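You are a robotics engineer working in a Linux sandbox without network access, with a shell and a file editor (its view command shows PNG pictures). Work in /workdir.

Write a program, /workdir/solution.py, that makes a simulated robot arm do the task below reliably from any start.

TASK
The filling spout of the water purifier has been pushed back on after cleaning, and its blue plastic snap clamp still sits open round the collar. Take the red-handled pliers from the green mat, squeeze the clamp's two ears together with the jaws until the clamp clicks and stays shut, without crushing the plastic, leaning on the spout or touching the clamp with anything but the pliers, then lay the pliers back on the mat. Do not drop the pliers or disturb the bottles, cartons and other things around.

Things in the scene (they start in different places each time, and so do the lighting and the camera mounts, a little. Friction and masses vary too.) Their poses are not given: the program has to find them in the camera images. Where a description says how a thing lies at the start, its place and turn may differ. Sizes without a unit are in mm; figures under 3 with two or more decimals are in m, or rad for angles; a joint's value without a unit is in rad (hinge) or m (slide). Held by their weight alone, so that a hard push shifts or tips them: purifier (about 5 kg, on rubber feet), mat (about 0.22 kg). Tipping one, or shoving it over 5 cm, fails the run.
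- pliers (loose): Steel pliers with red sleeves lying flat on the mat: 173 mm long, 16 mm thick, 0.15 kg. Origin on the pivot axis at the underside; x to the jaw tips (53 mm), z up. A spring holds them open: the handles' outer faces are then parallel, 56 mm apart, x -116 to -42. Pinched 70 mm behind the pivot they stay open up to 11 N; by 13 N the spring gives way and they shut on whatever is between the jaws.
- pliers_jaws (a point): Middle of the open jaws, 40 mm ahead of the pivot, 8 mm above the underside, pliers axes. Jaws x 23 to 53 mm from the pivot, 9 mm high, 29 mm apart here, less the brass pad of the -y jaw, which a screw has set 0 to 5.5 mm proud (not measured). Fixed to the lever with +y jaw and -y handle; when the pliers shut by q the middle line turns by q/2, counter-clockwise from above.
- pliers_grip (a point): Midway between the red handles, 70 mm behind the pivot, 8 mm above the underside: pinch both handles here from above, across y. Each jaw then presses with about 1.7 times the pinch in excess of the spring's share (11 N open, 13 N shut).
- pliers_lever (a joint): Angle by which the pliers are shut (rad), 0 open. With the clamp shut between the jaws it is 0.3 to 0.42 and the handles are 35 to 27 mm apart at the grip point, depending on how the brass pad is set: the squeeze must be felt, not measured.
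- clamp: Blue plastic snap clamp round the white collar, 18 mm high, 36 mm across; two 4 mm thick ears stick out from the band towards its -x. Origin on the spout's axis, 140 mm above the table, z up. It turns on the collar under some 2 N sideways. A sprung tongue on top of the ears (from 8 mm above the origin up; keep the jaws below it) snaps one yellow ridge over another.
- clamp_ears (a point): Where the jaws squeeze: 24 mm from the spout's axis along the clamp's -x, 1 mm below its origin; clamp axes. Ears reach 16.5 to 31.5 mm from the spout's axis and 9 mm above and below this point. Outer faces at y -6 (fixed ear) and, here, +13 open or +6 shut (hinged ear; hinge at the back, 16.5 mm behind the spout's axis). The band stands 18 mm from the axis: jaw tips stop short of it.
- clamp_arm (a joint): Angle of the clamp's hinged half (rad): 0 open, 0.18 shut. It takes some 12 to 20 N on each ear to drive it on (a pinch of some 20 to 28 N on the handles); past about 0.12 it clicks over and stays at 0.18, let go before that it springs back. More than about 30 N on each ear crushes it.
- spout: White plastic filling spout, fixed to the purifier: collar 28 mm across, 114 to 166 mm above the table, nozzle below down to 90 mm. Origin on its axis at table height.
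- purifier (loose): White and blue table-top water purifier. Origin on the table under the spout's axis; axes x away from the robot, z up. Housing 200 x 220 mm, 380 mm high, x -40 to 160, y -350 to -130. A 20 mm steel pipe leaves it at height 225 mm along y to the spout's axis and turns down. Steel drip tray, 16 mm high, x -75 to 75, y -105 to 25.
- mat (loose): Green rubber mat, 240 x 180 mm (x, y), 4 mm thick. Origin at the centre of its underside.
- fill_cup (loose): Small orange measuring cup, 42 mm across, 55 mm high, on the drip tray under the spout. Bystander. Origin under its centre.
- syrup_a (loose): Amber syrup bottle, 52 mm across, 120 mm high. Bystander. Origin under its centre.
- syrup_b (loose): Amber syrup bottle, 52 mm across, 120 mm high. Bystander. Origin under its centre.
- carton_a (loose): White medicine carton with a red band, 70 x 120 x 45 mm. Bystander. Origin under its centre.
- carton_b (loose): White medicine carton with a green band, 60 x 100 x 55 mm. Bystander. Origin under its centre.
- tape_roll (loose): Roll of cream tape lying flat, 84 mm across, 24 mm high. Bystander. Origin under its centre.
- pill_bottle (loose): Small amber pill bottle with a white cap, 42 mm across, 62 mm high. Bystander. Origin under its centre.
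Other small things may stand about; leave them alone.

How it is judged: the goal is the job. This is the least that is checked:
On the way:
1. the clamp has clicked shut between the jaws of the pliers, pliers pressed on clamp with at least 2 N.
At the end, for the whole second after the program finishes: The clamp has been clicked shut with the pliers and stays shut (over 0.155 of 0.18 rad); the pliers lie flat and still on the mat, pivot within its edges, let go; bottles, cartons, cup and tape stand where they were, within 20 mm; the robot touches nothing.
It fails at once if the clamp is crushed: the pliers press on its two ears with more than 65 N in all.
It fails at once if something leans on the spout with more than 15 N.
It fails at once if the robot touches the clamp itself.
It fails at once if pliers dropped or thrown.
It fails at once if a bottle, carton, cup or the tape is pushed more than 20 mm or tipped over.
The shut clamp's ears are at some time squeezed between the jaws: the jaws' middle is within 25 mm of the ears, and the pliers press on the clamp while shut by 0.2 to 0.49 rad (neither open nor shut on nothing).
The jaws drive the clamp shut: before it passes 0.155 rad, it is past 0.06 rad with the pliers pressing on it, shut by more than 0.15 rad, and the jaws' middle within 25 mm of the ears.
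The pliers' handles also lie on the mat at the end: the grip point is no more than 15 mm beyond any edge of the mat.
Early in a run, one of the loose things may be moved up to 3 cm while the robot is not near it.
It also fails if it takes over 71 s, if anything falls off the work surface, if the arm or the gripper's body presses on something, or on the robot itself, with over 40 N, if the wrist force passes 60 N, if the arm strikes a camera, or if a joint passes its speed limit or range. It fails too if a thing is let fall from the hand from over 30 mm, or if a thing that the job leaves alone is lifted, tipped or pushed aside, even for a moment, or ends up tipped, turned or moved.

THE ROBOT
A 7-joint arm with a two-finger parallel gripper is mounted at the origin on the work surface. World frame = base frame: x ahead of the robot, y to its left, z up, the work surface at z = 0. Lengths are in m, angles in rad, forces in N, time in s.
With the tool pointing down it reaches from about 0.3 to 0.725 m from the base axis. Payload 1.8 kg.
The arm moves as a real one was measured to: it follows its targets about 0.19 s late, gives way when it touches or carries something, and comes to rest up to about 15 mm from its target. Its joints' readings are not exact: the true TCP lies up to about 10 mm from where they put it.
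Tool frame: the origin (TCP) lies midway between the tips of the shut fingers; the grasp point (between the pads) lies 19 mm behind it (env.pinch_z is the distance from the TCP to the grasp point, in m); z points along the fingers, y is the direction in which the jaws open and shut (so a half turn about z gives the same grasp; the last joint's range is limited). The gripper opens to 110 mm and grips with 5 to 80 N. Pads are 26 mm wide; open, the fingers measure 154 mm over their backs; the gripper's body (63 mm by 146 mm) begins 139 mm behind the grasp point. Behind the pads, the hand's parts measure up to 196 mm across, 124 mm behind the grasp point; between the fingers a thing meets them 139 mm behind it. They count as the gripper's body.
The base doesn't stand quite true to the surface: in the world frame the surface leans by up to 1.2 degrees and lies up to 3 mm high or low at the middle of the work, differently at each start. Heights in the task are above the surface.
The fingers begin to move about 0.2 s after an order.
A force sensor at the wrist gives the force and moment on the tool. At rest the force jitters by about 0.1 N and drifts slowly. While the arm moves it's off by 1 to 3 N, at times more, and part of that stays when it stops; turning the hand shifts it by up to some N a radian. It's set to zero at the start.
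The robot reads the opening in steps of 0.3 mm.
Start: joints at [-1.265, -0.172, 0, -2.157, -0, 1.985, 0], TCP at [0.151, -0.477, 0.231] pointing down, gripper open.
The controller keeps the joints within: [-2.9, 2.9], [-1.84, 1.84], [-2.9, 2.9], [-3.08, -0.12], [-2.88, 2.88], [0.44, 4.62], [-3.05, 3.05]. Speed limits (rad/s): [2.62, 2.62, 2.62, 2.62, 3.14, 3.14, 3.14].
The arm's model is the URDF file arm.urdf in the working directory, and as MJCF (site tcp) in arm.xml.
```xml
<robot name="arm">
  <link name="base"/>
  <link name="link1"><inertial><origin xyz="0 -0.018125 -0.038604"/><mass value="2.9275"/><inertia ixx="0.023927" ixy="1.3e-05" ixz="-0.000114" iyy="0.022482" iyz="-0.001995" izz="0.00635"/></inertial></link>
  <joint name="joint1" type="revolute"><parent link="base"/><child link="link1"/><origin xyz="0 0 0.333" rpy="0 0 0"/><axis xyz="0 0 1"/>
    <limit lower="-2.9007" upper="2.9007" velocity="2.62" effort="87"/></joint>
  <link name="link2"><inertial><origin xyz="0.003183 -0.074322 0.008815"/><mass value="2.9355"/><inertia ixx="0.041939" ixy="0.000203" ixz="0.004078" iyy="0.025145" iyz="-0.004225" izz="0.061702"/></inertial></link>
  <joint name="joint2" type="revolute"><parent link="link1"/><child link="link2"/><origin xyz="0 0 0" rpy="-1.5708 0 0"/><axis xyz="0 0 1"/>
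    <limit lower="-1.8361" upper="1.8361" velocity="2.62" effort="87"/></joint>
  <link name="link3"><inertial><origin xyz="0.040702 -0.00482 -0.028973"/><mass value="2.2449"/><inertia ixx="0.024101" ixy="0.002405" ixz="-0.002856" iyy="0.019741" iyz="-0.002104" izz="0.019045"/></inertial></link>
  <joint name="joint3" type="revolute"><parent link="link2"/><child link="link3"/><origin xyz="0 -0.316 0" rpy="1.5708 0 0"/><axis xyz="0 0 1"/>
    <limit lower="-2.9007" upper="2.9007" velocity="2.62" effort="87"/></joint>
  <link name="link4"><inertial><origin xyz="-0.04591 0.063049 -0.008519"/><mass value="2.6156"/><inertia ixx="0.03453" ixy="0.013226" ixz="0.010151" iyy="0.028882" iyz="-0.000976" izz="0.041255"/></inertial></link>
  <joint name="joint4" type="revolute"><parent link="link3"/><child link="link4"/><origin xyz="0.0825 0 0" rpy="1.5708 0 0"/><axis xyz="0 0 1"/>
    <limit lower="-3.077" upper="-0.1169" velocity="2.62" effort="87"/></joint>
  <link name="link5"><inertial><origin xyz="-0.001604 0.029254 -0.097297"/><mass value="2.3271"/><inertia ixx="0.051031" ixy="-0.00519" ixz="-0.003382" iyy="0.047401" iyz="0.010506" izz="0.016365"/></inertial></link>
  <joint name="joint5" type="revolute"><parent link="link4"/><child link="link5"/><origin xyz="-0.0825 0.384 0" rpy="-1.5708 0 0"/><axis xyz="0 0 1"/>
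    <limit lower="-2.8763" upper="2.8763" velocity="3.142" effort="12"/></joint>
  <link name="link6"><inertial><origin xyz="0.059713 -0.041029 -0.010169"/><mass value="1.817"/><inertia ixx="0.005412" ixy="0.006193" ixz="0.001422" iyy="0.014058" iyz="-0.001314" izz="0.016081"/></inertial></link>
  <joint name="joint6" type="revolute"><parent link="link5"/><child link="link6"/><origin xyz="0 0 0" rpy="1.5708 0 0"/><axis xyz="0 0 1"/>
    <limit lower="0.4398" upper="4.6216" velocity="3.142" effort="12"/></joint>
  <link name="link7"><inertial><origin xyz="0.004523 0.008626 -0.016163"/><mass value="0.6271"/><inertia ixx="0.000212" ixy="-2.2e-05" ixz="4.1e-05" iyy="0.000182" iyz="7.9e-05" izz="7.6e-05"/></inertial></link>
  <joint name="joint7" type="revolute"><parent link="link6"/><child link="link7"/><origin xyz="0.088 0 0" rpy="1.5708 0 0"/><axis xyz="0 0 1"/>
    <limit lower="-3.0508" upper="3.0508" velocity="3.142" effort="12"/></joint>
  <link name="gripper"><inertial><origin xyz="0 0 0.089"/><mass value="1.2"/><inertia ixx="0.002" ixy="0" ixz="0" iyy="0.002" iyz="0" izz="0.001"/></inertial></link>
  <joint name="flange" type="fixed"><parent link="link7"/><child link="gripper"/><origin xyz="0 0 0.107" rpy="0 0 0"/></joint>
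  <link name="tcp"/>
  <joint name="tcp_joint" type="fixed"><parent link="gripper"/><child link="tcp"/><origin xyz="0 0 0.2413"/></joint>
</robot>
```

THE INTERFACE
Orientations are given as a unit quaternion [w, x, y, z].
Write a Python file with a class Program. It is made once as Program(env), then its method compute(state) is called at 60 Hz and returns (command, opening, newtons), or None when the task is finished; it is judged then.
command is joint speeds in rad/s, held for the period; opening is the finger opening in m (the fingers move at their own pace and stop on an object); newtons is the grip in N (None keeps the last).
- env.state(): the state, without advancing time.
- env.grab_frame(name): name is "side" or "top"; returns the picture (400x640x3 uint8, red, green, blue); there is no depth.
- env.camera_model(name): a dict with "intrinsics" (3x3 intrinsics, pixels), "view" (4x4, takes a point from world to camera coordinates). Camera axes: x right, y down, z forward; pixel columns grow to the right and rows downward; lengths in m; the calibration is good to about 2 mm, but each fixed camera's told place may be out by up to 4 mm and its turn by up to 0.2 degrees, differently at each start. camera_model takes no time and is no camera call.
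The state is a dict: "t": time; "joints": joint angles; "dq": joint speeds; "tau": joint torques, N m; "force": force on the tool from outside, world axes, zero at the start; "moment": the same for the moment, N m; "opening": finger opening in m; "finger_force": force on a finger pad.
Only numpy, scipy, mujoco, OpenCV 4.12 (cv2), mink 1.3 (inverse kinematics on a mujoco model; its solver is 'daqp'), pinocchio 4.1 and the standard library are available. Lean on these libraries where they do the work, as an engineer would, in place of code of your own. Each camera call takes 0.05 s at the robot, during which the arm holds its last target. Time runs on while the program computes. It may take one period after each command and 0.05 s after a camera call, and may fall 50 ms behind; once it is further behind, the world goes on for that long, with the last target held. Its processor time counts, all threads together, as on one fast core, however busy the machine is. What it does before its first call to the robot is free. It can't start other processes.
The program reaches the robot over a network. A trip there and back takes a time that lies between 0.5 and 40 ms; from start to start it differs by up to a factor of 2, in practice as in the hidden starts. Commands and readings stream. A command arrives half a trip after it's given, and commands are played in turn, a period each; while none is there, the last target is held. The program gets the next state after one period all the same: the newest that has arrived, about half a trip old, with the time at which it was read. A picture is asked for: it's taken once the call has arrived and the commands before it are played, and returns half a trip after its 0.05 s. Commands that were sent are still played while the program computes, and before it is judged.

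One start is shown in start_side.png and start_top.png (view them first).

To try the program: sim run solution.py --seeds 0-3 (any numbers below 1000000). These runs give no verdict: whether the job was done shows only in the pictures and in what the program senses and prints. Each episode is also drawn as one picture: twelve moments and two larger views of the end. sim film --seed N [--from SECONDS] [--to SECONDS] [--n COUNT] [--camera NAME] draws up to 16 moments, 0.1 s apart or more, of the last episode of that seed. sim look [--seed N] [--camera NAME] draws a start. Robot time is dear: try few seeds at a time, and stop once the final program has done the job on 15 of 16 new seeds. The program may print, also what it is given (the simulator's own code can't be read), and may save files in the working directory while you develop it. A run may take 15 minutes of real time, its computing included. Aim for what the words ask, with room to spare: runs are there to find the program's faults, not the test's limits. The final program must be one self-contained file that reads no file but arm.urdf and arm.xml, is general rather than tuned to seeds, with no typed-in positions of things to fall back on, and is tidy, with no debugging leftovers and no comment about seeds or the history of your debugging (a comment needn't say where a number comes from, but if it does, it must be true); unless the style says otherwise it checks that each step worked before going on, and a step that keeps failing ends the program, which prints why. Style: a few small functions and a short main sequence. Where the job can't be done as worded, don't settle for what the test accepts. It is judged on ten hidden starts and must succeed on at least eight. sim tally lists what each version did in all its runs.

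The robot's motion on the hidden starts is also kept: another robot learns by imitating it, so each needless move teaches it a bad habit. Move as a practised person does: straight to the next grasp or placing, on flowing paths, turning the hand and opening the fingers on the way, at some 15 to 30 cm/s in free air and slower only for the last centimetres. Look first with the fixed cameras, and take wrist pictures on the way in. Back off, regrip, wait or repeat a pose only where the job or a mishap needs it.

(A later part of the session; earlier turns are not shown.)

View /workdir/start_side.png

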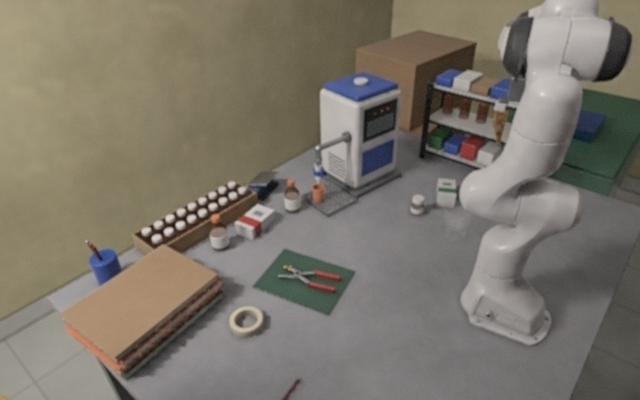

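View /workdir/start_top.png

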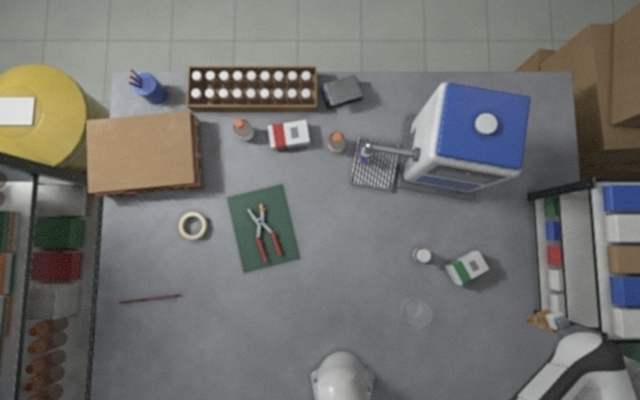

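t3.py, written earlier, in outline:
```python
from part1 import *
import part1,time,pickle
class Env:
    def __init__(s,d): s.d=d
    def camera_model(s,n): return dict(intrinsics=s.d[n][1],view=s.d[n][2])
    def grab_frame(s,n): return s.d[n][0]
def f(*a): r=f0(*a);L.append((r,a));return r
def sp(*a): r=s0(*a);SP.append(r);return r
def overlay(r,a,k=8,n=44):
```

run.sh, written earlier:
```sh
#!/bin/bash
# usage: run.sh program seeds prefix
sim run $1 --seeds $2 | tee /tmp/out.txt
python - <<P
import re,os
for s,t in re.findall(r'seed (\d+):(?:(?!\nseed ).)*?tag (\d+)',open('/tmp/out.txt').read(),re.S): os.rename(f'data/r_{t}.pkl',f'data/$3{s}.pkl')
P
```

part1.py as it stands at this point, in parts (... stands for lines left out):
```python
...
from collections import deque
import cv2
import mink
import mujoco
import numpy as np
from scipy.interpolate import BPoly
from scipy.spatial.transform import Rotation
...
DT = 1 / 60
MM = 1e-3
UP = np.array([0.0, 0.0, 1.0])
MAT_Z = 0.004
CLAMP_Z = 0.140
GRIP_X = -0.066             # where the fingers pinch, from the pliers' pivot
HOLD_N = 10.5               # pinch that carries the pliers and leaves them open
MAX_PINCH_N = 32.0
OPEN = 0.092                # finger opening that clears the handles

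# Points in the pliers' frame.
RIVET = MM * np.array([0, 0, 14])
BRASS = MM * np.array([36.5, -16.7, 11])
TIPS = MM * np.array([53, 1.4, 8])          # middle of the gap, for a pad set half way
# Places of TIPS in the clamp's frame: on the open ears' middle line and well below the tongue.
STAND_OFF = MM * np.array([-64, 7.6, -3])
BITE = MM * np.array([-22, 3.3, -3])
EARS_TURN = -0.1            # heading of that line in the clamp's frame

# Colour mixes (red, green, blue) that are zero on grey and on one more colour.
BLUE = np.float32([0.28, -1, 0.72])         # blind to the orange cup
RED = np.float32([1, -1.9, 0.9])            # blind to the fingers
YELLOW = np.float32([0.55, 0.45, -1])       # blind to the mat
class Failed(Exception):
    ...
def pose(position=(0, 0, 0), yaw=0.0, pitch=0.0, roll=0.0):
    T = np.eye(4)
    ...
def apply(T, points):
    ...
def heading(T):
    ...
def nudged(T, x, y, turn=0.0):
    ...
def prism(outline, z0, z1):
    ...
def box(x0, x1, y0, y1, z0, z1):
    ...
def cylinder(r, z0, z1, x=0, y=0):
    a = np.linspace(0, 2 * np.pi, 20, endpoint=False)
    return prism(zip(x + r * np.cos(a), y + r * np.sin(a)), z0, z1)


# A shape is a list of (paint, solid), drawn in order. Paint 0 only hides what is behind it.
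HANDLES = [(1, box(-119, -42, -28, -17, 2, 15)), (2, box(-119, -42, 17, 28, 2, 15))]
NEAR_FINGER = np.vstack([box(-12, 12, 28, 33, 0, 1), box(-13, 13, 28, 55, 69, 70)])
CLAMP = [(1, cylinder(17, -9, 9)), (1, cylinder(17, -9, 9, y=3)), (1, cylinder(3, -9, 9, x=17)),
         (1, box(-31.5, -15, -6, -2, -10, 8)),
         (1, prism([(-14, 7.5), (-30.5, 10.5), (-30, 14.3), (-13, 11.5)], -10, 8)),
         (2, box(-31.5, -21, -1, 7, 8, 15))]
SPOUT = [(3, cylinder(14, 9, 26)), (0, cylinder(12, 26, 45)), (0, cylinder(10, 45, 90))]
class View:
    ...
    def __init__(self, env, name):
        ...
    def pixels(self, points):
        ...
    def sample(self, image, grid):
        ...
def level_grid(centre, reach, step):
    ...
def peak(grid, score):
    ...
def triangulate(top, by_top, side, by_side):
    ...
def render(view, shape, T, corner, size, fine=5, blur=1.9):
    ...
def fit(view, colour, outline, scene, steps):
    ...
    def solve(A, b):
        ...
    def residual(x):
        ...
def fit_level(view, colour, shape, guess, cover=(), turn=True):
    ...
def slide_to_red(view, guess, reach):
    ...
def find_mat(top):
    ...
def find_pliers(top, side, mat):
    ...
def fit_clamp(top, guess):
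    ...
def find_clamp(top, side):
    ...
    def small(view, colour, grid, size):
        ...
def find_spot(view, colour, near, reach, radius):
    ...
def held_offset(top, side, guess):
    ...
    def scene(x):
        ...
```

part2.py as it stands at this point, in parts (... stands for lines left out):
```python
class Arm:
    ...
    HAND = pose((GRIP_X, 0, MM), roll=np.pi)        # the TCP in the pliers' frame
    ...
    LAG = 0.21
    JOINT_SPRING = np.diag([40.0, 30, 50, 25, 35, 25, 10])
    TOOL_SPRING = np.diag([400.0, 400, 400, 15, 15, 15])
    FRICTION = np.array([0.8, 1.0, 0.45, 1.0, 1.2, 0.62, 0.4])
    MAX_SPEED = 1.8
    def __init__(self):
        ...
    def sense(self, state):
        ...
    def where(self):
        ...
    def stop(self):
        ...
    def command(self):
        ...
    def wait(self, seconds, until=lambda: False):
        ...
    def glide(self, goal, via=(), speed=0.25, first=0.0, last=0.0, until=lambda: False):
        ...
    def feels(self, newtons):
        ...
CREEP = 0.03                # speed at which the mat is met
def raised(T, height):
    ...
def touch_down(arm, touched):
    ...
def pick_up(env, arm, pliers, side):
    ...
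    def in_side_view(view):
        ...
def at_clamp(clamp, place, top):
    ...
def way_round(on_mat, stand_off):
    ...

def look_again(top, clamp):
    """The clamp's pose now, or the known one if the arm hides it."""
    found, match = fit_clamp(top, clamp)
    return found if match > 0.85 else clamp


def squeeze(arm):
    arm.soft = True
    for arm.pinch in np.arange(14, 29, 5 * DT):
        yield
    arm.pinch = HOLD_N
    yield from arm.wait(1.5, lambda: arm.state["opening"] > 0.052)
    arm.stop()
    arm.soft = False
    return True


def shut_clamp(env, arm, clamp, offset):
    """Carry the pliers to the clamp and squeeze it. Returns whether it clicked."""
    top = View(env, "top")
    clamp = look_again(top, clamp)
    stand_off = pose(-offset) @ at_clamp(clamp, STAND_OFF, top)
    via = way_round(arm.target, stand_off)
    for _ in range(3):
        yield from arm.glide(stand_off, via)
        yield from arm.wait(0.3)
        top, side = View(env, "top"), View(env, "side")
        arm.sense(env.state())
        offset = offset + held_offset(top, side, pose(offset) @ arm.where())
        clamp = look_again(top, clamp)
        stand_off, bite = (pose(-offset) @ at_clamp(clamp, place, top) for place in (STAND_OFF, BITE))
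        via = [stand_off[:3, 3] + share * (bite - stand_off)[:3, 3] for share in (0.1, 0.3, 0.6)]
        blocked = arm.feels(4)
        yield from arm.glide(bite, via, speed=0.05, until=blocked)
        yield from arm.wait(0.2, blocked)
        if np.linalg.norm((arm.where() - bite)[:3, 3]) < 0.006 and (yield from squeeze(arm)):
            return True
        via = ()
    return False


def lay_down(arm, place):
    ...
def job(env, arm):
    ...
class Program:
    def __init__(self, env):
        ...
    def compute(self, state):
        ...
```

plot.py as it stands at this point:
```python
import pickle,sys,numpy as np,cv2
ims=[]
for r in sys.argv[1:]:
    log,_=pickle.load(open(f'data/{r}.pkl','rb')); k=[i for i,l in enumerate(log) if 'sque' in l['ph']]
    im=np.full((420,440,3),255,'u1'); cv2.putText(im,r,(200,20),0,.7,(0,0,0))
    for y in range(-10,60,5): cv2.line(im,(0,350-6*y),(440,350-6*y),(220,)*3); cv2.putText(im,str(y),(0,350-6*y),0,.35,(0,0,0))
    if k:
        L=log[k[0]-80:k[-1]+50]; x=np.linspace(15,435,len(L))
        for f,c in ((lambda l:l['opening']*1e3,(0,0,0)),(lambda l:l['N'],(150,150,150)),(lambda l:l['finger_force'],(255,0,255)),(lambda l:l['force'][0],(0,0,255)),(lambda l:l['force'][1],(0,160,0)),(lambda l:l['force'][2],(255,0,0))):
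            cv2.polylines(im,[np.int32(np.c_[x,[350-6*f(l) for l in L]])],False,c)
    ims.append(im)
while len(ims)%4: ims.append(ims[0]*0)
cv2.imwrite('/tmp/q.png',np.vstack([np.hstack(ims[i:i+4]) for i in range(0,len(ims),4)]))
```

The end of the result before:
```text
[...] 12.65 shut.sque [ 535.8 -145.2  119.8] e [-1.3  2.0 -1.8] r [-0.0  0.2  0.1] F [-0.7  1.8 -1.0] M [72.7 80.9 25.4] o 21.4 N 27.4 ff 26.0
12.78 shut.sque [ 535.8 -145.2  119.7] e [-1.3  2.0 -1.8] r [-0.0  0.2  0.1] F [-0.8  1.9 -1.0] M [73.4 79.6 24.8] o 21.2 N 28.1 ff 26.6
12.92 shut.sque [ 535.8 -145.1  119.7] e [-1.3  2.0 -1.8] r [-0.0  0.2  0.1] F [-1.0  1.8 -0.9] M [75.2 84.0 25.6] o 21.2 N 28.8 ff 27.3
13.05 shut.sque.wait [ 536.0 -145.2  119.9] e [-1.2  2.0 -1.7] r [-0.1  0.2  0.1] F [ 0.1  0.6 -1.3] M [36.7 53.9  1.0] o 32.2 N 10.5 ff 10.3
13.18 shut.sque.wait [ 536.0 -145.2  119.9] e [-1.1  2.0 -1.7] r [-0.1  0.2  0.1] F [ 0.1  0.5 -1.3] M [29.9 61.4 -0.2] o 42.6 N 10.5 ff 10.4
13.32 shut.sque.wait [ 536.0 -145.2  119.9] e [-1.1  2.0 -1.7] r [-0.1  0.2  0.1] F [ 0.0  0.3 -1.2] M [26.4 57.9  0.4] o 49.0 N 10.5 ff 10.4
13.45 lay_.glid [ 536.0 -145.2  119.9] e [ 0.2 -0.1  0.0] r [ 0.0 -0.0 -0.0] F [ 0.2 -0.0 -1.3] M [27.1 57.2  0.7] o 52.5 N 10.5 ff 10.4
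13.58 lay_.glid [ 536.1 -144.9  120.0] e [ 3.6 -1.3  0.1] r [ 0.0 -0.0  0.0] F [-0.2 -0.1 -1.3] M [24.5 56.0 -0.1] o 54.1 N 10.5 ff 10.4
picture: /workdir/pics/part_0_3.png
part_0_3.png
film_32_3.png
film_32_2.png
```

```bash
cd /workdir; cat > pv2.py <<'E'
from part1 import *
import pickle,sys
def mk(p):
    v=View.__new__(View);v.image=np.float32(p['image']);v.projection=p['projection'];v.eye=p['eye'];return v
if __name__=='__main__':
  rows=[]
  for r in sys.argv[1:]:
    log,pics=pickle.load(open(f'data/{r}.pkl','rb'));C=find_clamp(mk(pics[0]),mk(pics[1]));row=[]
    E,m=fit_clamp(mk(pics[-2]),C);print(r,'turn',heading(C)*57.3,heading(E)*57.3,(E-C)[:2,3]*1e3,m)
    i=[k for k,p in enumerate(pics) if 'guess' in p][0]
    for p in (pics[i-1],pics[-2],pics[1],pics[i],pics[-1]):
        v=mk(p);u=v.pixels(apply(C,[-.025,0,0]));im=cv2.getRectSubPix(v.image,(48,48),tuple(u.round()+.5))
        row.append(cv2.resize(im/np.percentile(im,99)*240,(384,384),interpolation=cv2.INTER_CUBIC))
    rows.append(np.hstack(row))
  cv2.imwrite('/tmp/c.png',np.vstack(rows)[...,::-1].clip(0,255).astype('u1'))
E
python pv2.py c1 c2 c3
```

View /tmp/c.png

View /workdir/pics/part_0_3.png

```text
c1 turn -17.724506920156234 -18.22123669534579 [-0.10681764 -1.84709009] 0.9719628209371122
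c2 turn -15.05796574305088 -8.118254879848196 [ 0.53234034 -0.05372106] 0.964470536768243
c3 turn 9.342702508101365 26.532855214327196 [-1.15123196  0.13672458] 0.9501561076909346
```

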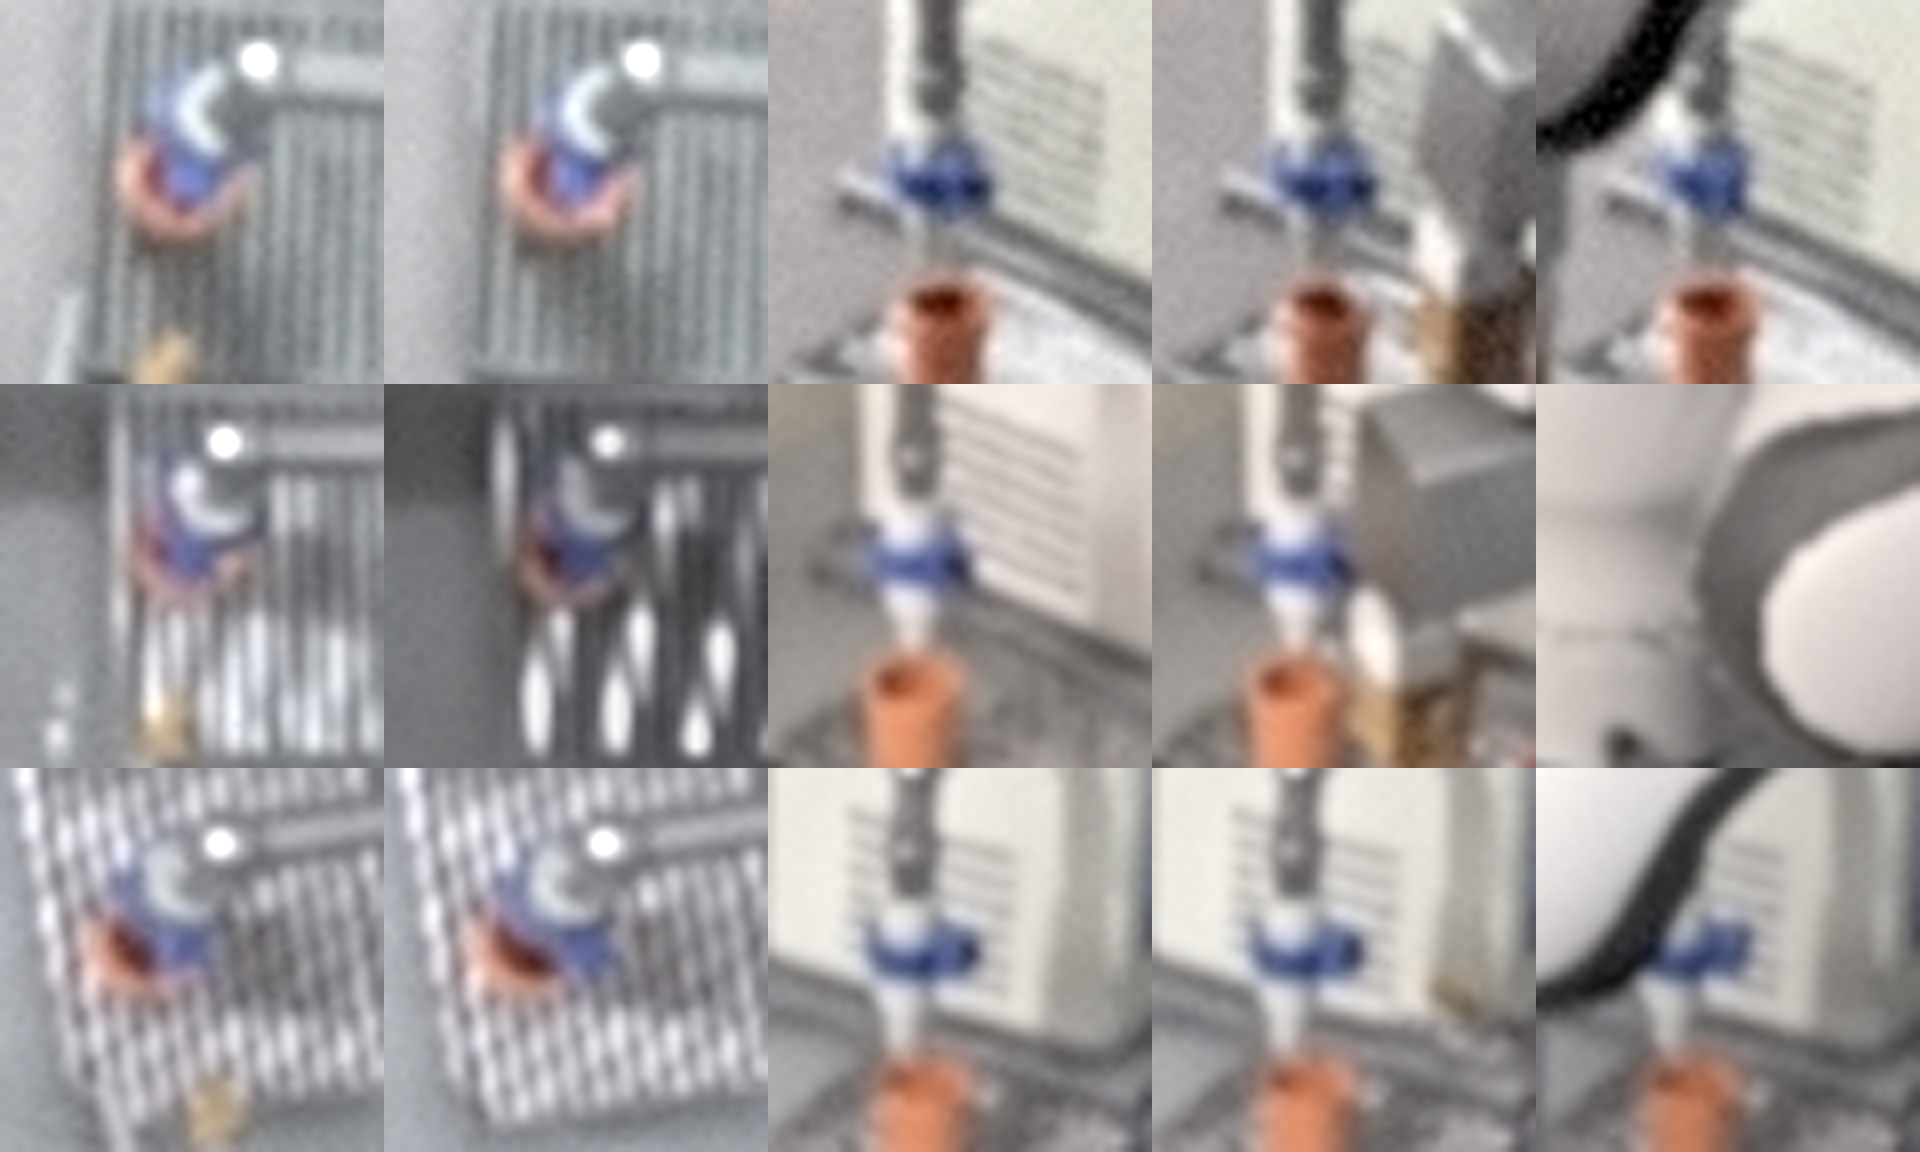

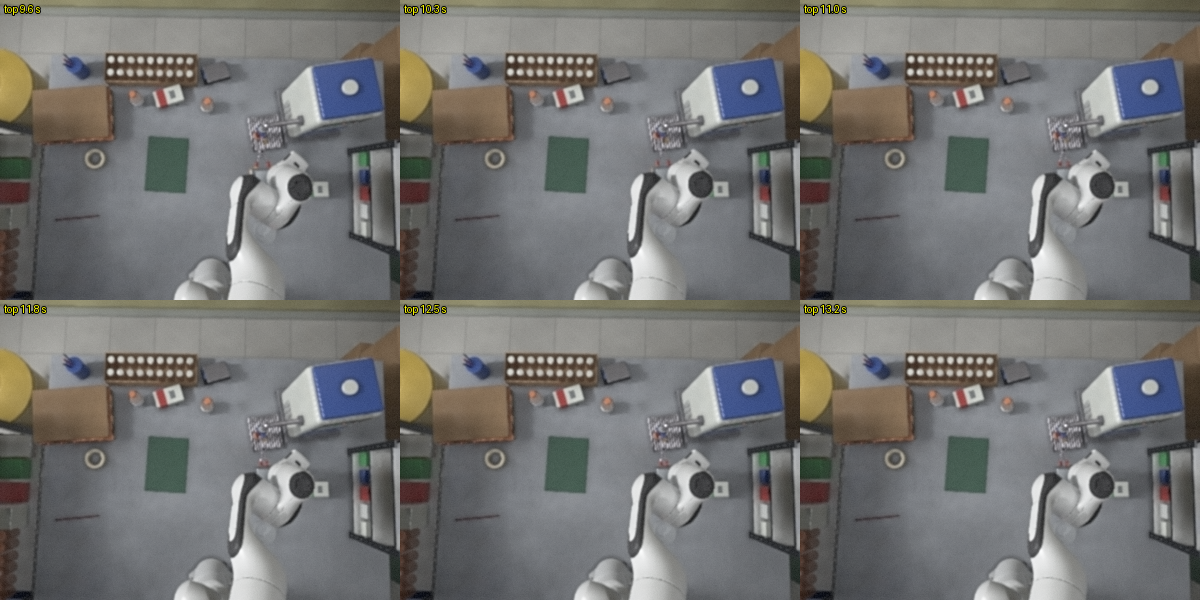

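```bash
cd /workdir; cat > t4.py <<'E'
from t3 import *
R=[];Y=[]
for i in range(24):
    d=np.load(f'data/s{i}.npz');e=Env({n:(d[n].mean(0),d[n+'K'],d[n+'V']) for n in('top','side')});top,side=View(e,'top'),View(e,'side')
    C=find_clamp(top,side);x,y=np.meshgrid(np.arange(25,-45,-.25),np.arange(35,-35,-.25),indexing='ij')
    im=top.sample(top.image,apply(C,np.dstack([x,y,x*0+10])*MM));R.append(im/im.mean()*120)
    g=level_grid(C[:3,3]+(0.06,-.24,.245),.3,.002);b=np.uint8(top.sample(top.image@BLUE,g)>14)
    o=max(cv2.findContours(b,0,1)[0],key=cv2.contourArea);c,s,a=cv2.minAreaRect(np.float32(g[o[:,0,1],o[:,0,0],:2]));a=(a+45)%90-45
    Y.append((a,heading(C)*57.3-a))
print(np.array(Y).T,np.mean(Y,0),np.sort(np.array(Y)[:,1]))
m=np.mean(R,0);G=lambda a:np.dstack([a]*3)
R+=[m,G(m@BLUE*7+60),G(m@YELLOW*3+128),G((m.mean(2)-120)*3+128),G((m[...,1]-120)*4+128),G((m[...,2]-120)*4+128)]
for r in R:
    for yy in (-6,13): r[170:228:3,int((35-yy)*4)]=(0,255,0)
    r[226,88:164:3]=(0,255,0);r[98:102,138:142]=(0,255,0)
cv2.imwrite('/tmp/c.png',np.vstack([np.hstack(R[i:i+6]) for i in range(0,30,6)])[...,::-1].clip(0,255).astype('u1'))
E
python t4.py
```

View /tmp/c.png

```text
[[ -5.8  -4.8   1.5   9.5 -11.6  13.4  -2.7  -5.7   9.    4.5  -9.5 -10.5  -7.1  12.2   1.3 -12.8  11.3  12.3  -1.4 -14.3   8.5  -9.3   6.2  20.4]
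 [-21.7 -12.5 -17.2  -0.7   3.3 -11.8  -4.    1.5 -22.4 -19.2 -24.8   5.4   8.5  -7.7 -15.8 -11.5  -4.2  -9.2  -0.8 -12.3   1.6   9.8 -13.5   5. ]] [ 0.6 -7.3] [-24.8 -22.4 -21.7 -19.2 -17.2 -15.8 -13.5 -12.5 -12.3 -11.8 -11.5  -9.2  -7.7  -4.2  -4.   -0.8  -0.7   1.5   1.6   3.3   5.    5.4   8.5   9.8]
```

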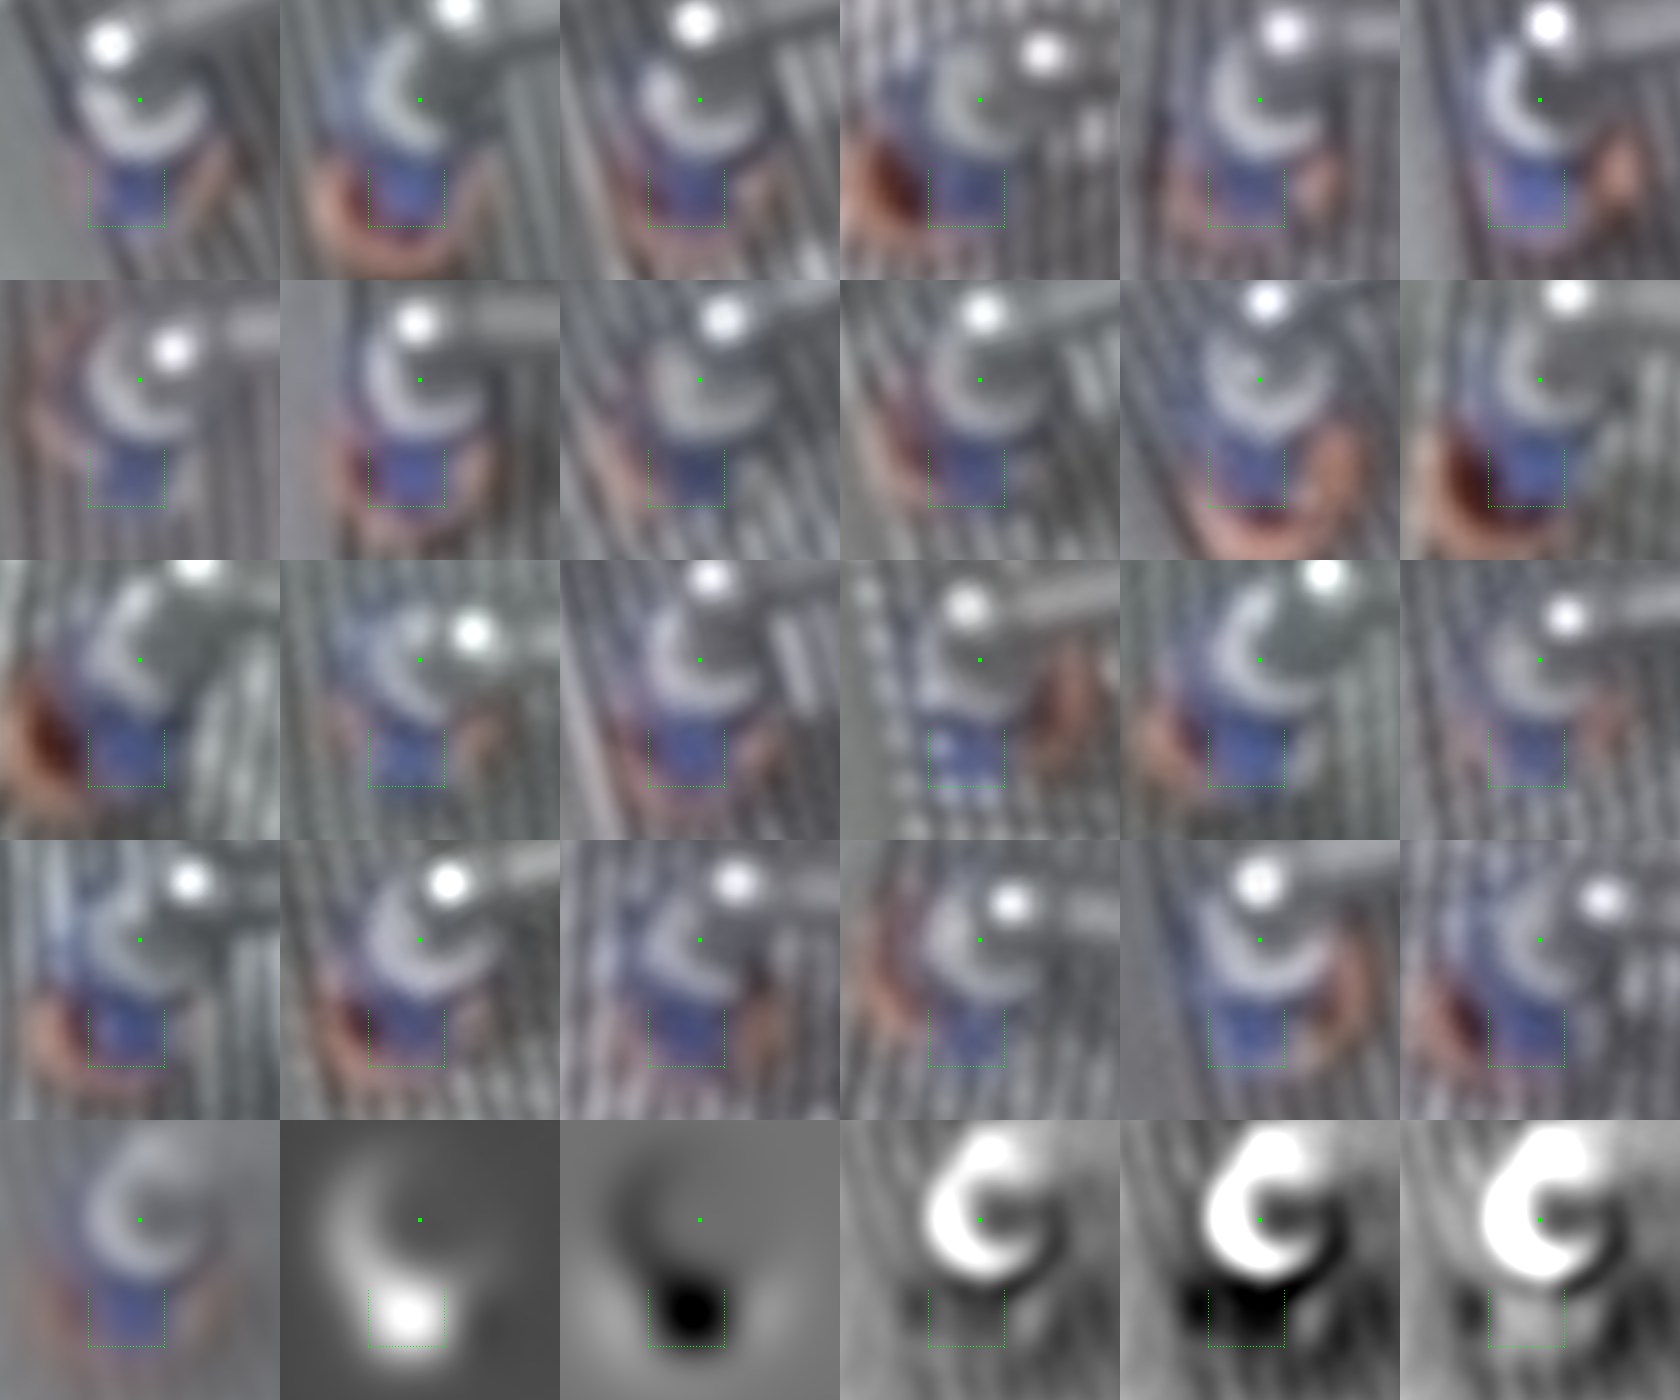

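```bash
cd /workdir; cat > t5.py <<'E'
from t3 import *
import itertools
from multiprocessing import Pool
PY=np.array([-5.8,-4.8,1.5,9.5,-11.6,13.4,-2.7,-5.7,9.,4.5,-9.5,-10.5,-7.1,12.2,1.3,-12.8,11.3,12.3,-1.4,-14.3,8.5,-9.3,6.2,20.4])
V=[]
for i in range(24):
    d=np.load(f'data/s{i}.npz');e=Env({n:(d[n][0],d[n+'K'],d[n+'V']) for n in('top','side')});v=View(e,'top'),View(e,'side');V.append((*v,find_clamp(*v)))
base=part1.CLAMP[:5]
def run(p):
    y0,y1,z1,x0,ya,mode=p
    part1.CLAMP=base+[(2,box(-31.5,x0,y0,y1,8,z1)),(3 if mode else 0,box(-31.5,x0,ya,y0,8,z1))]
    part1.SPOUT=[(0 if mode else 3,cylinder(14,9,26))]+SPOUT[1:];o=[]
    for (t,s,C0),py in zip(V,PY):
        L.clear();C=find_clamp(t,s);o.append([100-100*L[1][0][1],100-100*L[2][0][1],heading(C)*57.3-py,*apply(np.linalg.inv(C0)@C,[-.028,.0038,0])*1e3,*(np.linalg.inv(C0)@C)[:2,3]*1e3])
    return np.mean(o,0),np.std(o,0)[2:6]
P=list(itertools.product((-3,-1,1),(10,13),(11,14),(-17,-20),(-6,-8),(0,1)))
with Pool(4) as pool:R=pool.map(run,P)
np.set_printoptions(precision=2)
for p,r in sorted(zip(P,R),key=lambda x:x[1][0][:2].sum())[:16]:print(p,*r)
E
OMP_NUM_THREADS=1 python t5.py
```

```text
(-3, 10, 14, -20, -6, 0) [  3.22   2.18  -1.91 -28.16   1.13   0.02   0.07   0.01] [10.21  0.17  0.42  0.31]
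(-3, 10, 14, -20, -8, 0) [  3.22   2.21  -1.85 -28.14   1.1    0.     0.09   0.01] [10.05  0.15  0.4   0.29]
(-3, 10, 11, -20, -6, 0) [  3.22   2.21  -2.06 -28.13   1.18   0.06   0.09  -0.02] [10.28  0.15  0.49  0.29]
(-3, 10, 11, -17, -6, 0) [  3.16   2.3   -1.52 -28.26   0.9    0.03  -0.02  -0.03] [10.2   0.25  0.46  0.35]
(-3, 10, 11, -20, -8, 0) [  3.23   2.23  -2.1  -28.12   1.17   0.05   0.1   -0.04] [10.31  0.16  0.43  0.32]
(-3, 13, 14, -20, -6, 0) [  3.27   2.2   -1.3  -28.06   0.77  -0.14   0.18  -0.06] [10.13  0.19  0.34  0.28]
(-3, 13, 14, -20, -8, 0) [  3.27   2.22  -1.39 -28.07   0.79  -0.08   0.17  -0.08] [10.13  0.19  0.32  0.25]
(-3, 13, 11, -17, -6, 0) [  3.17   2.32  -0.54 -28.19   0.45  -0.06   0.06   0.01] [10.35  0.24  0.38  0.26]
(-3, 10, 11, -17, -8, 0) [  3.16   2.34  -1.26 -28.28   0.81   0.08  -0.05   0.01] [10.19  0.25  0.47  0.34]
(-3, 13, 11, -20, -6, 0) [  3.29   2.22  -1.46 -28.08   0.85   0.01   0.16  -0.05] [10.17  0.19  0.34  0.23]
(-3, 13, 11, -17, -8, 0) [  3.15   2.36  -0.59 -28.2    0.45  -0.04   0.05  -0.03] [10.47  0.24  0.35  0.23]
(-3, 13, 11, -20, -8, 0) [  3.28   2.24  -1.46 -28.09   0.83   0.02   0.15  -0.07] [10.13  0.17  0.34  0.21]
(-3, 13, 14, -17, -6, 0) [  3.14   2.4   -0.5  -28.22   0.43   0.01   0.03   0.01] [10.27  0.22  0.36  0.24]
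(-3, 10, 14, -17, -6, 0) [  3.17   2.38  -1.33 -28.31   0.83   0.06  -0.07  -0.01] [10.23  0.25  0.46  0.3 ]
(-3, 10, 14, -17, -8, 0) [  3.17   2.42  -1.21 -28.31   0.79   0.06  -0.07   0.01] [10.31  0.25  0.41  0.28]
(-3, 13, 14, -17, -8, 0) [  3.16   2.44  -0.41 -28.21   0.38  -0.04   0.04  -0.  ] [10.2   0.26  0.32  0.26]
```

```bash
cd /workdir; python - <<'E'
s=open('part1.py').read()
s=s.replace("(2, box(-31.5, -21, -1, 7, 8, 15))]","(2, box(-31.5, -17, -2.5, 13, 8, 13)), (0, box(-31.5, -17, -6, -2.5, 8, 13))]     # tongue, ridge")
s=s.replace("[-22, 3.3, -3]","[-22.5, 3.0, -3]").replace("[-64, 7.6, -3]","[-64, 7.2, -3]")
open('part1.py','w').write(s)
s=open('part2.py').read()
a=s.index("def squeeze");b=s.index("def shut_clamp")
s=s[:a]+'''def squeeze(arm):
    """Raise the pinch until the handles, stalled on the ears, jump. Returns whether they did."""
    arm.soft = True
    jammed = arm.feels(7)
    openings = deque(maxlen=10)
    stalled = clicked = False
    arm.pinch = 14.5
    while arm.pinch < MAX_PINCH_N and not clicked and not jammed():
        arm.pinch += 6 * DT
        yield
        openings.append(arm.state["opening"])
        closing = openings[0] - openings[-1]
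        stalled = stalled or (openings[-1] < 0.050 and closing < 1.6 * MM)
        clicked = stalled and closing > 3.5 * MM
    yield from arm.wait(0.2 * clicked)
    arm.pinch = HOLD_N
    yield from arm.wait(1.0, lambda: arm.state["opening"] > 0.050)
    arm.stop()
    arm.soft = False
    return clicked


'''+s[b:]
open('part2.py','w').write(s)
s=open('plot.py').read()
s=s.replace("(lambda l:l['force'][2],(255,0,0))","(lambda l:l['force'][2],(255,0,0)),(lambda l:mz(l)-mz(L[0]),(0,150,255))").replace("ims=[]","ims=[]\nmz=lambda l:l['moment']@l['fk'][:3,2]/.11")
open('plot.py','w').write(s)
E
cat part1.py part2.py hook.py > dev.py; ./run.sh dev.py 0-3 d; python plot.py d0 d1 d2 d3; python pv2.py d0 d1 d2 d3
```

View /tmp/q.png

View /tmp/c.png

```text
seed 0: ran (15.6 s, 0.05 s of it while the program computed)
  peaks (forces smoothed over 0.04 s; joint_speed as a share of its limit): {'wrist_N': 9.47, 'joint_speed': 0.35}
  printed:
    clamp [622.  -11.8 137. ] -21.7 0.97 | clamp [623.1 -11.9 131.2] -22.2 0.97 | held [-2.2  0.8 -0.8] match 0.93 c 16 22 b-r [ 35.9 -19.3  -2.9] finger -2.2
    clamp [623.  -12.1 131.2] -20.8 0.98 | Done: the clamp clicked shut and the pliers are back on the mat.
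    tag 486171
seed 1: ran (17.56 s)
  peaks (forces smoothed over 0.04 s; joint_speed as a share of its limit): {'wrist_N': 8.36, 'joint_speed': 0.27}
  printed:
    clamp [ 579.6 -166.2  137. ] -10.0 0.99 | clamp [ 579.  -165.6  140.7] -9.5 0.99 | held [-2.   4.5 -1.2] match 0.97 c 13 17 b-r [ 35.9 -19.8  -2.9] finger -11.0
    clamp [ 579.  -165.6  140.7] -9.6 0.99 | Done: the clamp clicked shut and the pliers are back on the mat.
    tag 751173
seed 2: ran (17.61 s, 0.05 s of it while the program computed)
  peaks (forces smoothed over 0.04 s; joint_speed as a share of its limit): {'wrist_N': 8.77, 'joint_speed': 0.35}
  printed:
    clamp [645.6 -38.6 137. ] -8.2 0.98 | clamp [646.3 -38.8 133.7] -9.0 0.98 | held [1.4 1.5 1. ] match 0.96 c 12 21 b-r [ 37.6 -15.   -3.3] finger -3.6
    clamp [646.5 -38.6 133.7] -9.5 0.98 | Done: the clamp clicked shut and the pliers are back on the mat.
    tag 417621
seed 3: ran (18.19 s, 0.05 s of it while the program computed)
  peaks (forces smoothed over 0.04 s; joint_speed as a share of its limit): {'wrist_N': 8.53, 'joint_speed': 0.35}
  printed:
    clamp [ 578.8 -186.1  137. ] 16.3 0.98 | clamp [ 579.  -186.5  137.2] 17.9 0.98 | held [1.3 6.8 3.5] match 0.97 c 11 20 b-r [ 37.6 -12.5  -3.1] finger -3.3
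    clamp [ 578.8 -186.1  137.2] 16.6 0.98 | Done: the clamp clicked shut and the pliers are back on the mat.
    tag 608596
seed 0 drawn, picture: /workdir/pics/film_36_0.png
seed 1 drawn, picture: /workdir/pics/film_36_1.png
seed 2 drawn, picture: /workdir/pics/film_36_2.png
seed 3 drawn, picture: /workdir/pics/film_36_3.png
4 run
d0 turn -21.72056914805637 -12.73621228316101 [-0.4940033  -1.22329521] 0.9687636791942352
d1 turn -10.037655946239871 -2.2231306084996674 [-0.2439853  -1.49907494] 0.9675116832298223
d2 turn -8.230353269217126 1.6232851572836282 [-0.48245995 -1.54171754] 0.9715086731720085
d3 turn 16.34526483943688 26.884704666566744 [ 0.5410765  -2.02082223] 0.9723827751486706
```

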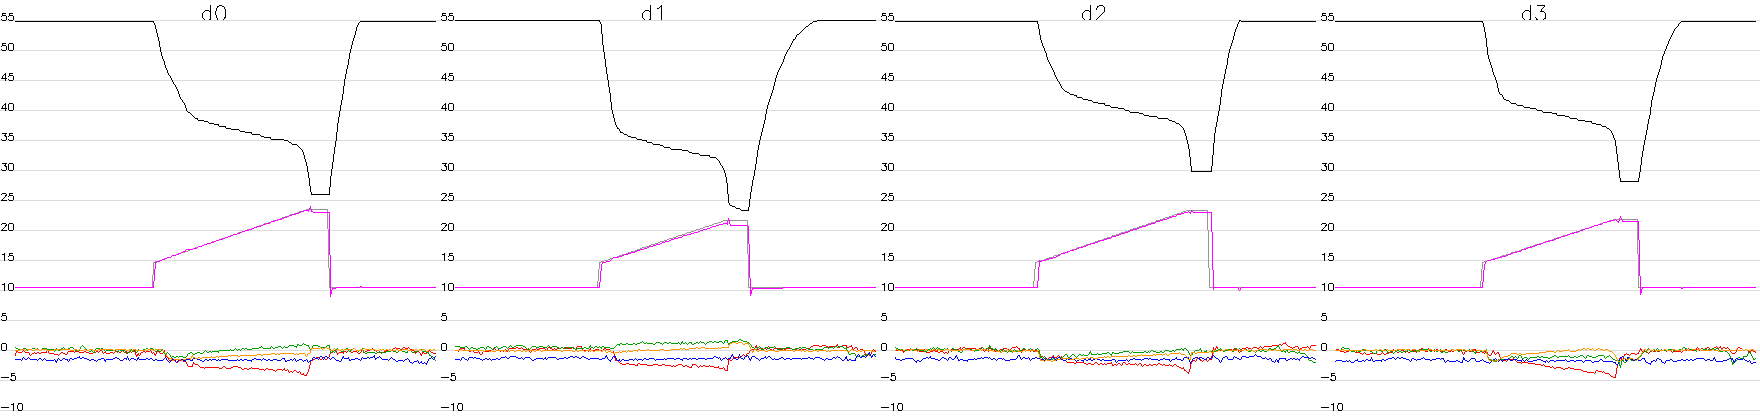

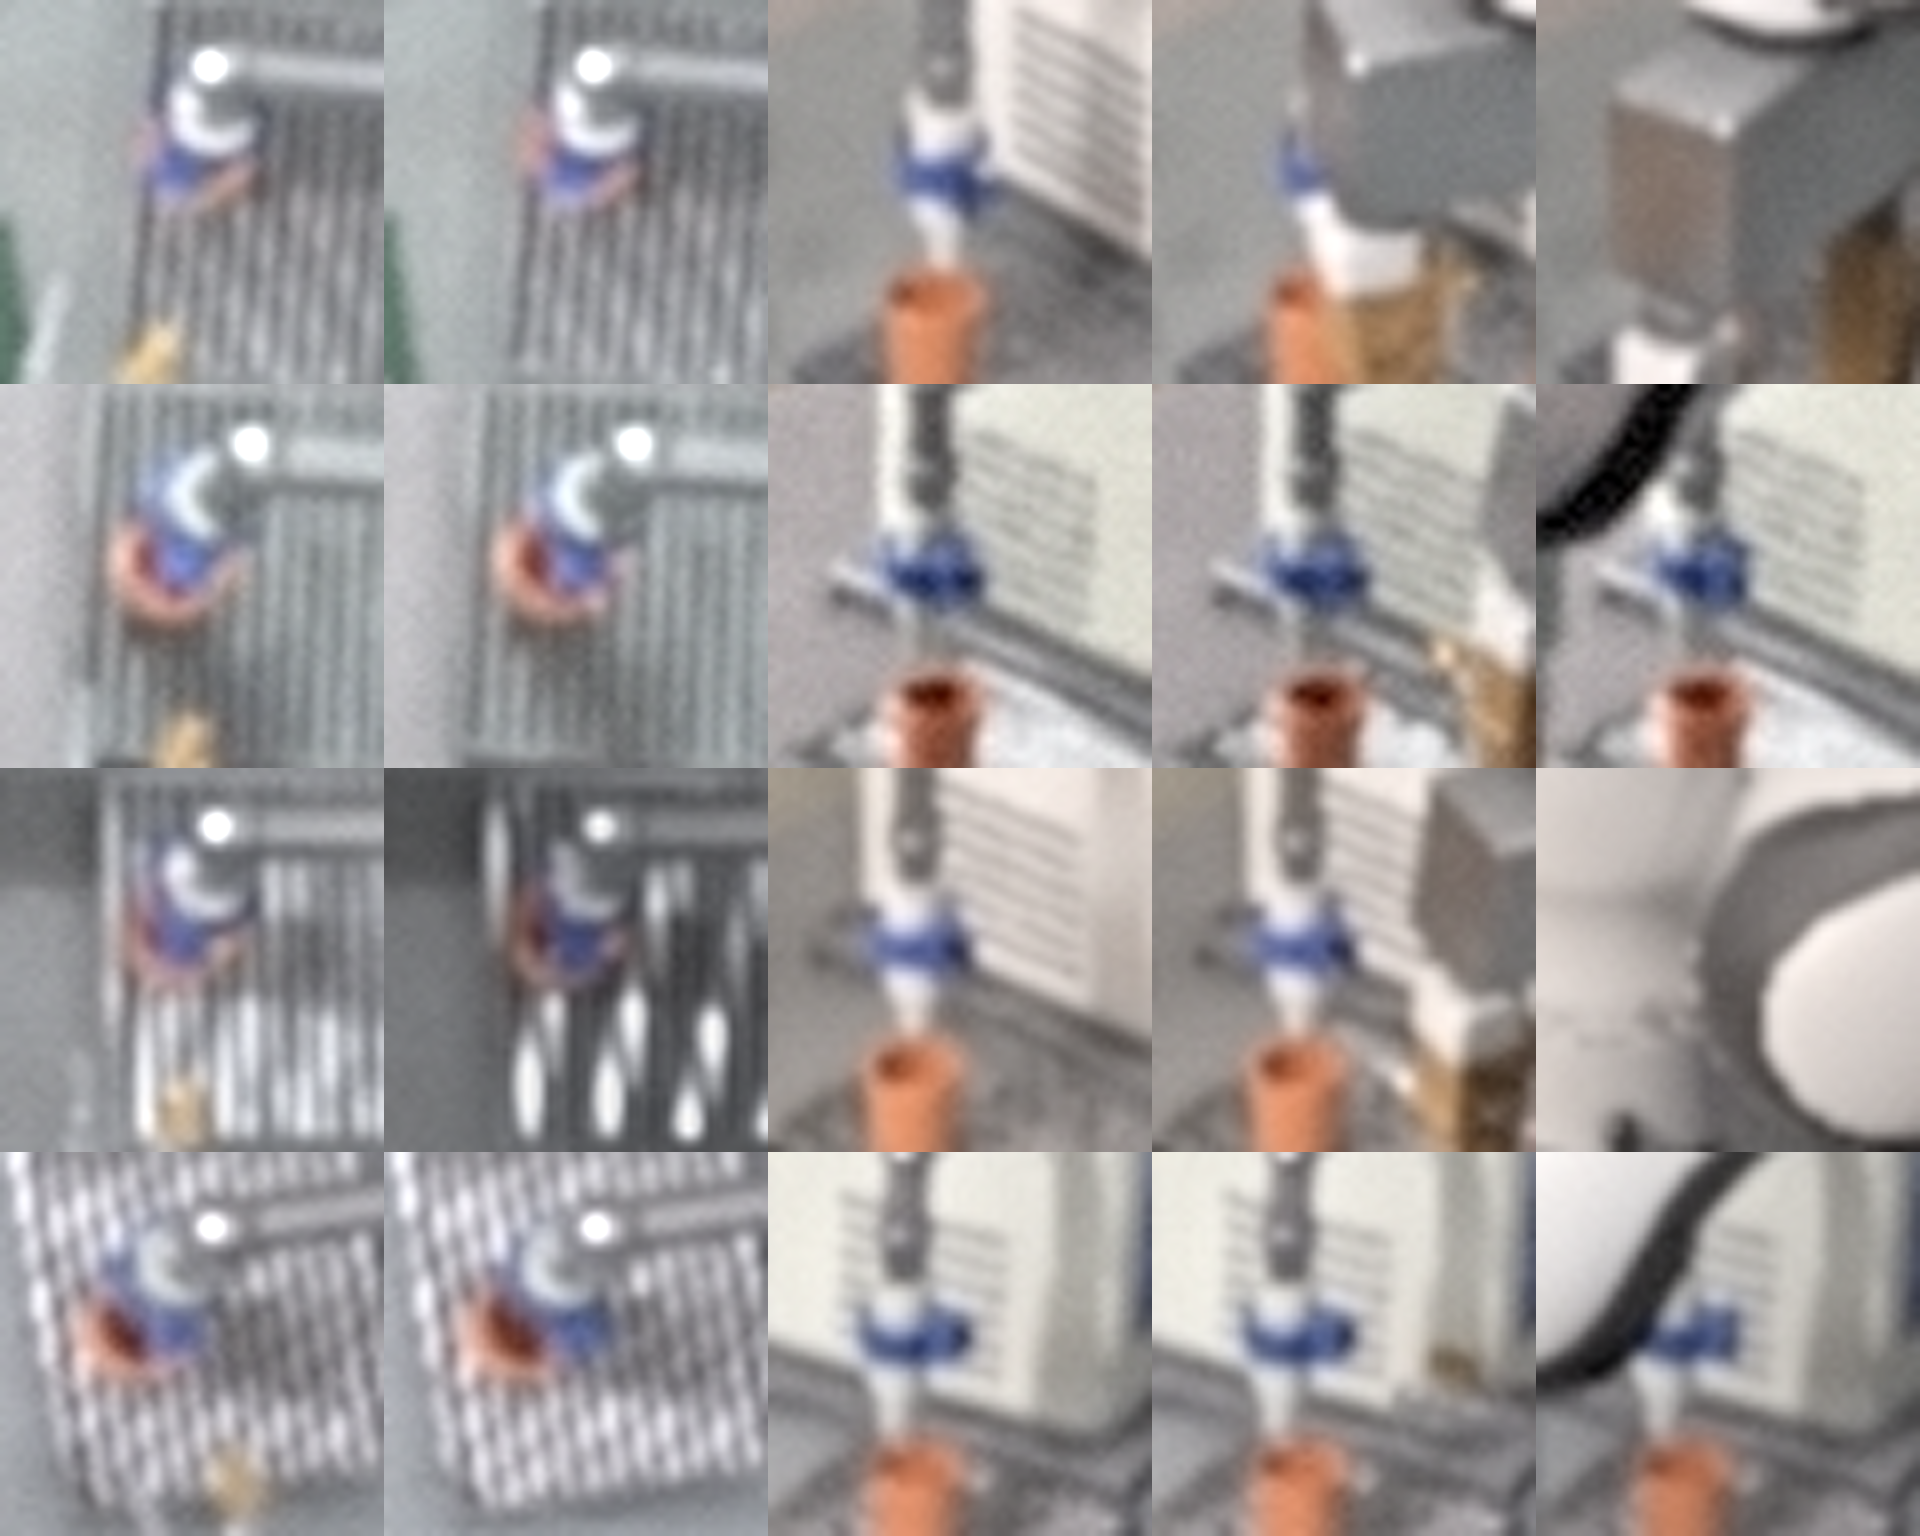

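```bash
cd /workdir; cat > st.py <<'E'
from pv2 import *
np.set_printoptions(suppress=True,linewidth=220,precision=1)
for r in sys.argv[1:]:
    log,pics=pickle.load(open(f'data/{r}.pkl','rb'));k=[i for i,l in enumerate(log) if 'sque' in l['ph']][0]
    mz=lambda l:l['moment']@l['fk'][:3,2]/.11;z=np.mean([mz(l) for l in log[k-40:k-15]]);L=log[k:k+26:2]
    print(r,'err',log[k]['ref'][:3,:3].T@(apply(log[k]['fk'],TIPS)-apply(log[k]['ref'],TIPS))*1e3);print(np.array([l['opening']*1e3 for l in L]));print(np.array([mz(l)-z for l in L]))
E
python st.py d0 d1 d2 d3
cat > mc.py <<'E'
exec(open('part1.py').read()+open('part2.py').read())
rng=np.random.default_rng(0);o=[]
class T: eye=np.array([.41,.03,1.25])
pts=MM*np.array([(x,y,8) for x in range(-120,54,10) for y in (-28,28)]);hand=MM*np.array([(GRIP_X*1e3+x,y,z) for x in (-31,0,31) for y in (-75,75) for z in range(130,220,10)])
while len(o)<400:
    P=pose((rng.uniform(.43,.62),rng.uniform(.04,.34),.004),rng.uniform(-.55,.5));C=pose((rng.uniform(.5,.69),rng.uniform(-.19,.02),.14),rng.uniform(-.55,.6))
    if np.linalg.norm((P-C)[:2,3])<.16 or P[1,3]-C[1,3]<.12: continue
    S=at_clamp(C,STAND_OFF,T);c=BPoly(np.array([P[:3,3],*way_round(P,S),S[:3,3]])[:,None],[0,1]);u=np.linspace(0,1,60);X=c(u);s=np.r_[0,np.linalg.norm(np.diff(X,axis=0),axis=1).cumsum()];d=s/s[-1]
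    w=Rotation.from_matrix(S[:3,:3]@P[:3,:3].T).as_rotvec();m=[1,1]
    for x,a in zip(X,d):
        Q=pose(x);Q[:3,:3]=Rotation.from_rotvec(w*a*a*(3-2*a)).as_matrix()@P[:3,:3]
        for j,p in enumerate((pts,hand)):
            q=apply(Q,p)-C[:3,3];q[:,2]=np.maximum(q[:,2]-.085,0);m[j]=min(m[j],np.linalg.norm(q,axis=1).min())
    o.append(m)
print(np.percentile(o,[0,1,10,50],axis=0).round(3))
E
python mc.py
```

```text
d0 err [0.1 0.6 0.5]
[54.7 52.5 49.8 48.  46.4 45.3 44.2 43.1 41.8 40.7 39.7 39.1 38.6]
[-0.1  0.   0.1 -0.4 -1.1 -1.5 -1.6 -1.7 -1.8 -1.7 -1.5 -1.  -1.4]
d1 err [-0.8 -0.  -0.6]
[54.9 51.5 46.6 42.3 38.9 37.  36.2 35.9 35.6 35.4 35.4 35.1 34.8]
[-0.  -0.  -0.2  0.  -0.4 -0.2 -0.3 -0.1  0.  -0.2 -0.   0.2  0.1]
d2 err [-0.2 -0.3 -0.3]
[54.7 53.1 50.9 49.3 48.  46.6 45.3 44.2 43.4 42.9 42.6 42.3 42.1]
[-0.1 -0.8 -1.7 -1.5 -1.6 -1.7 -1.5 -1.5 -1.3 -1.4 -1.5 -1.3 -1.4]
d3 err [0.5 0.6 0.5]
[54.7 51.5 48.2 46.1 44.2 42.6 41.8 41.5 41.  41.  40.7 40.7 40.5]
[-0.1  0.  -1.7 -1.8 -1.7 -1.3 -1.1 -0.9 -0.5 -0.6 -0.6 -0.6 -0.5]
[[0.019 0.003]
 [0.065 0.082]
 [0.073 0.126]
 [0.073 0.182]]
```

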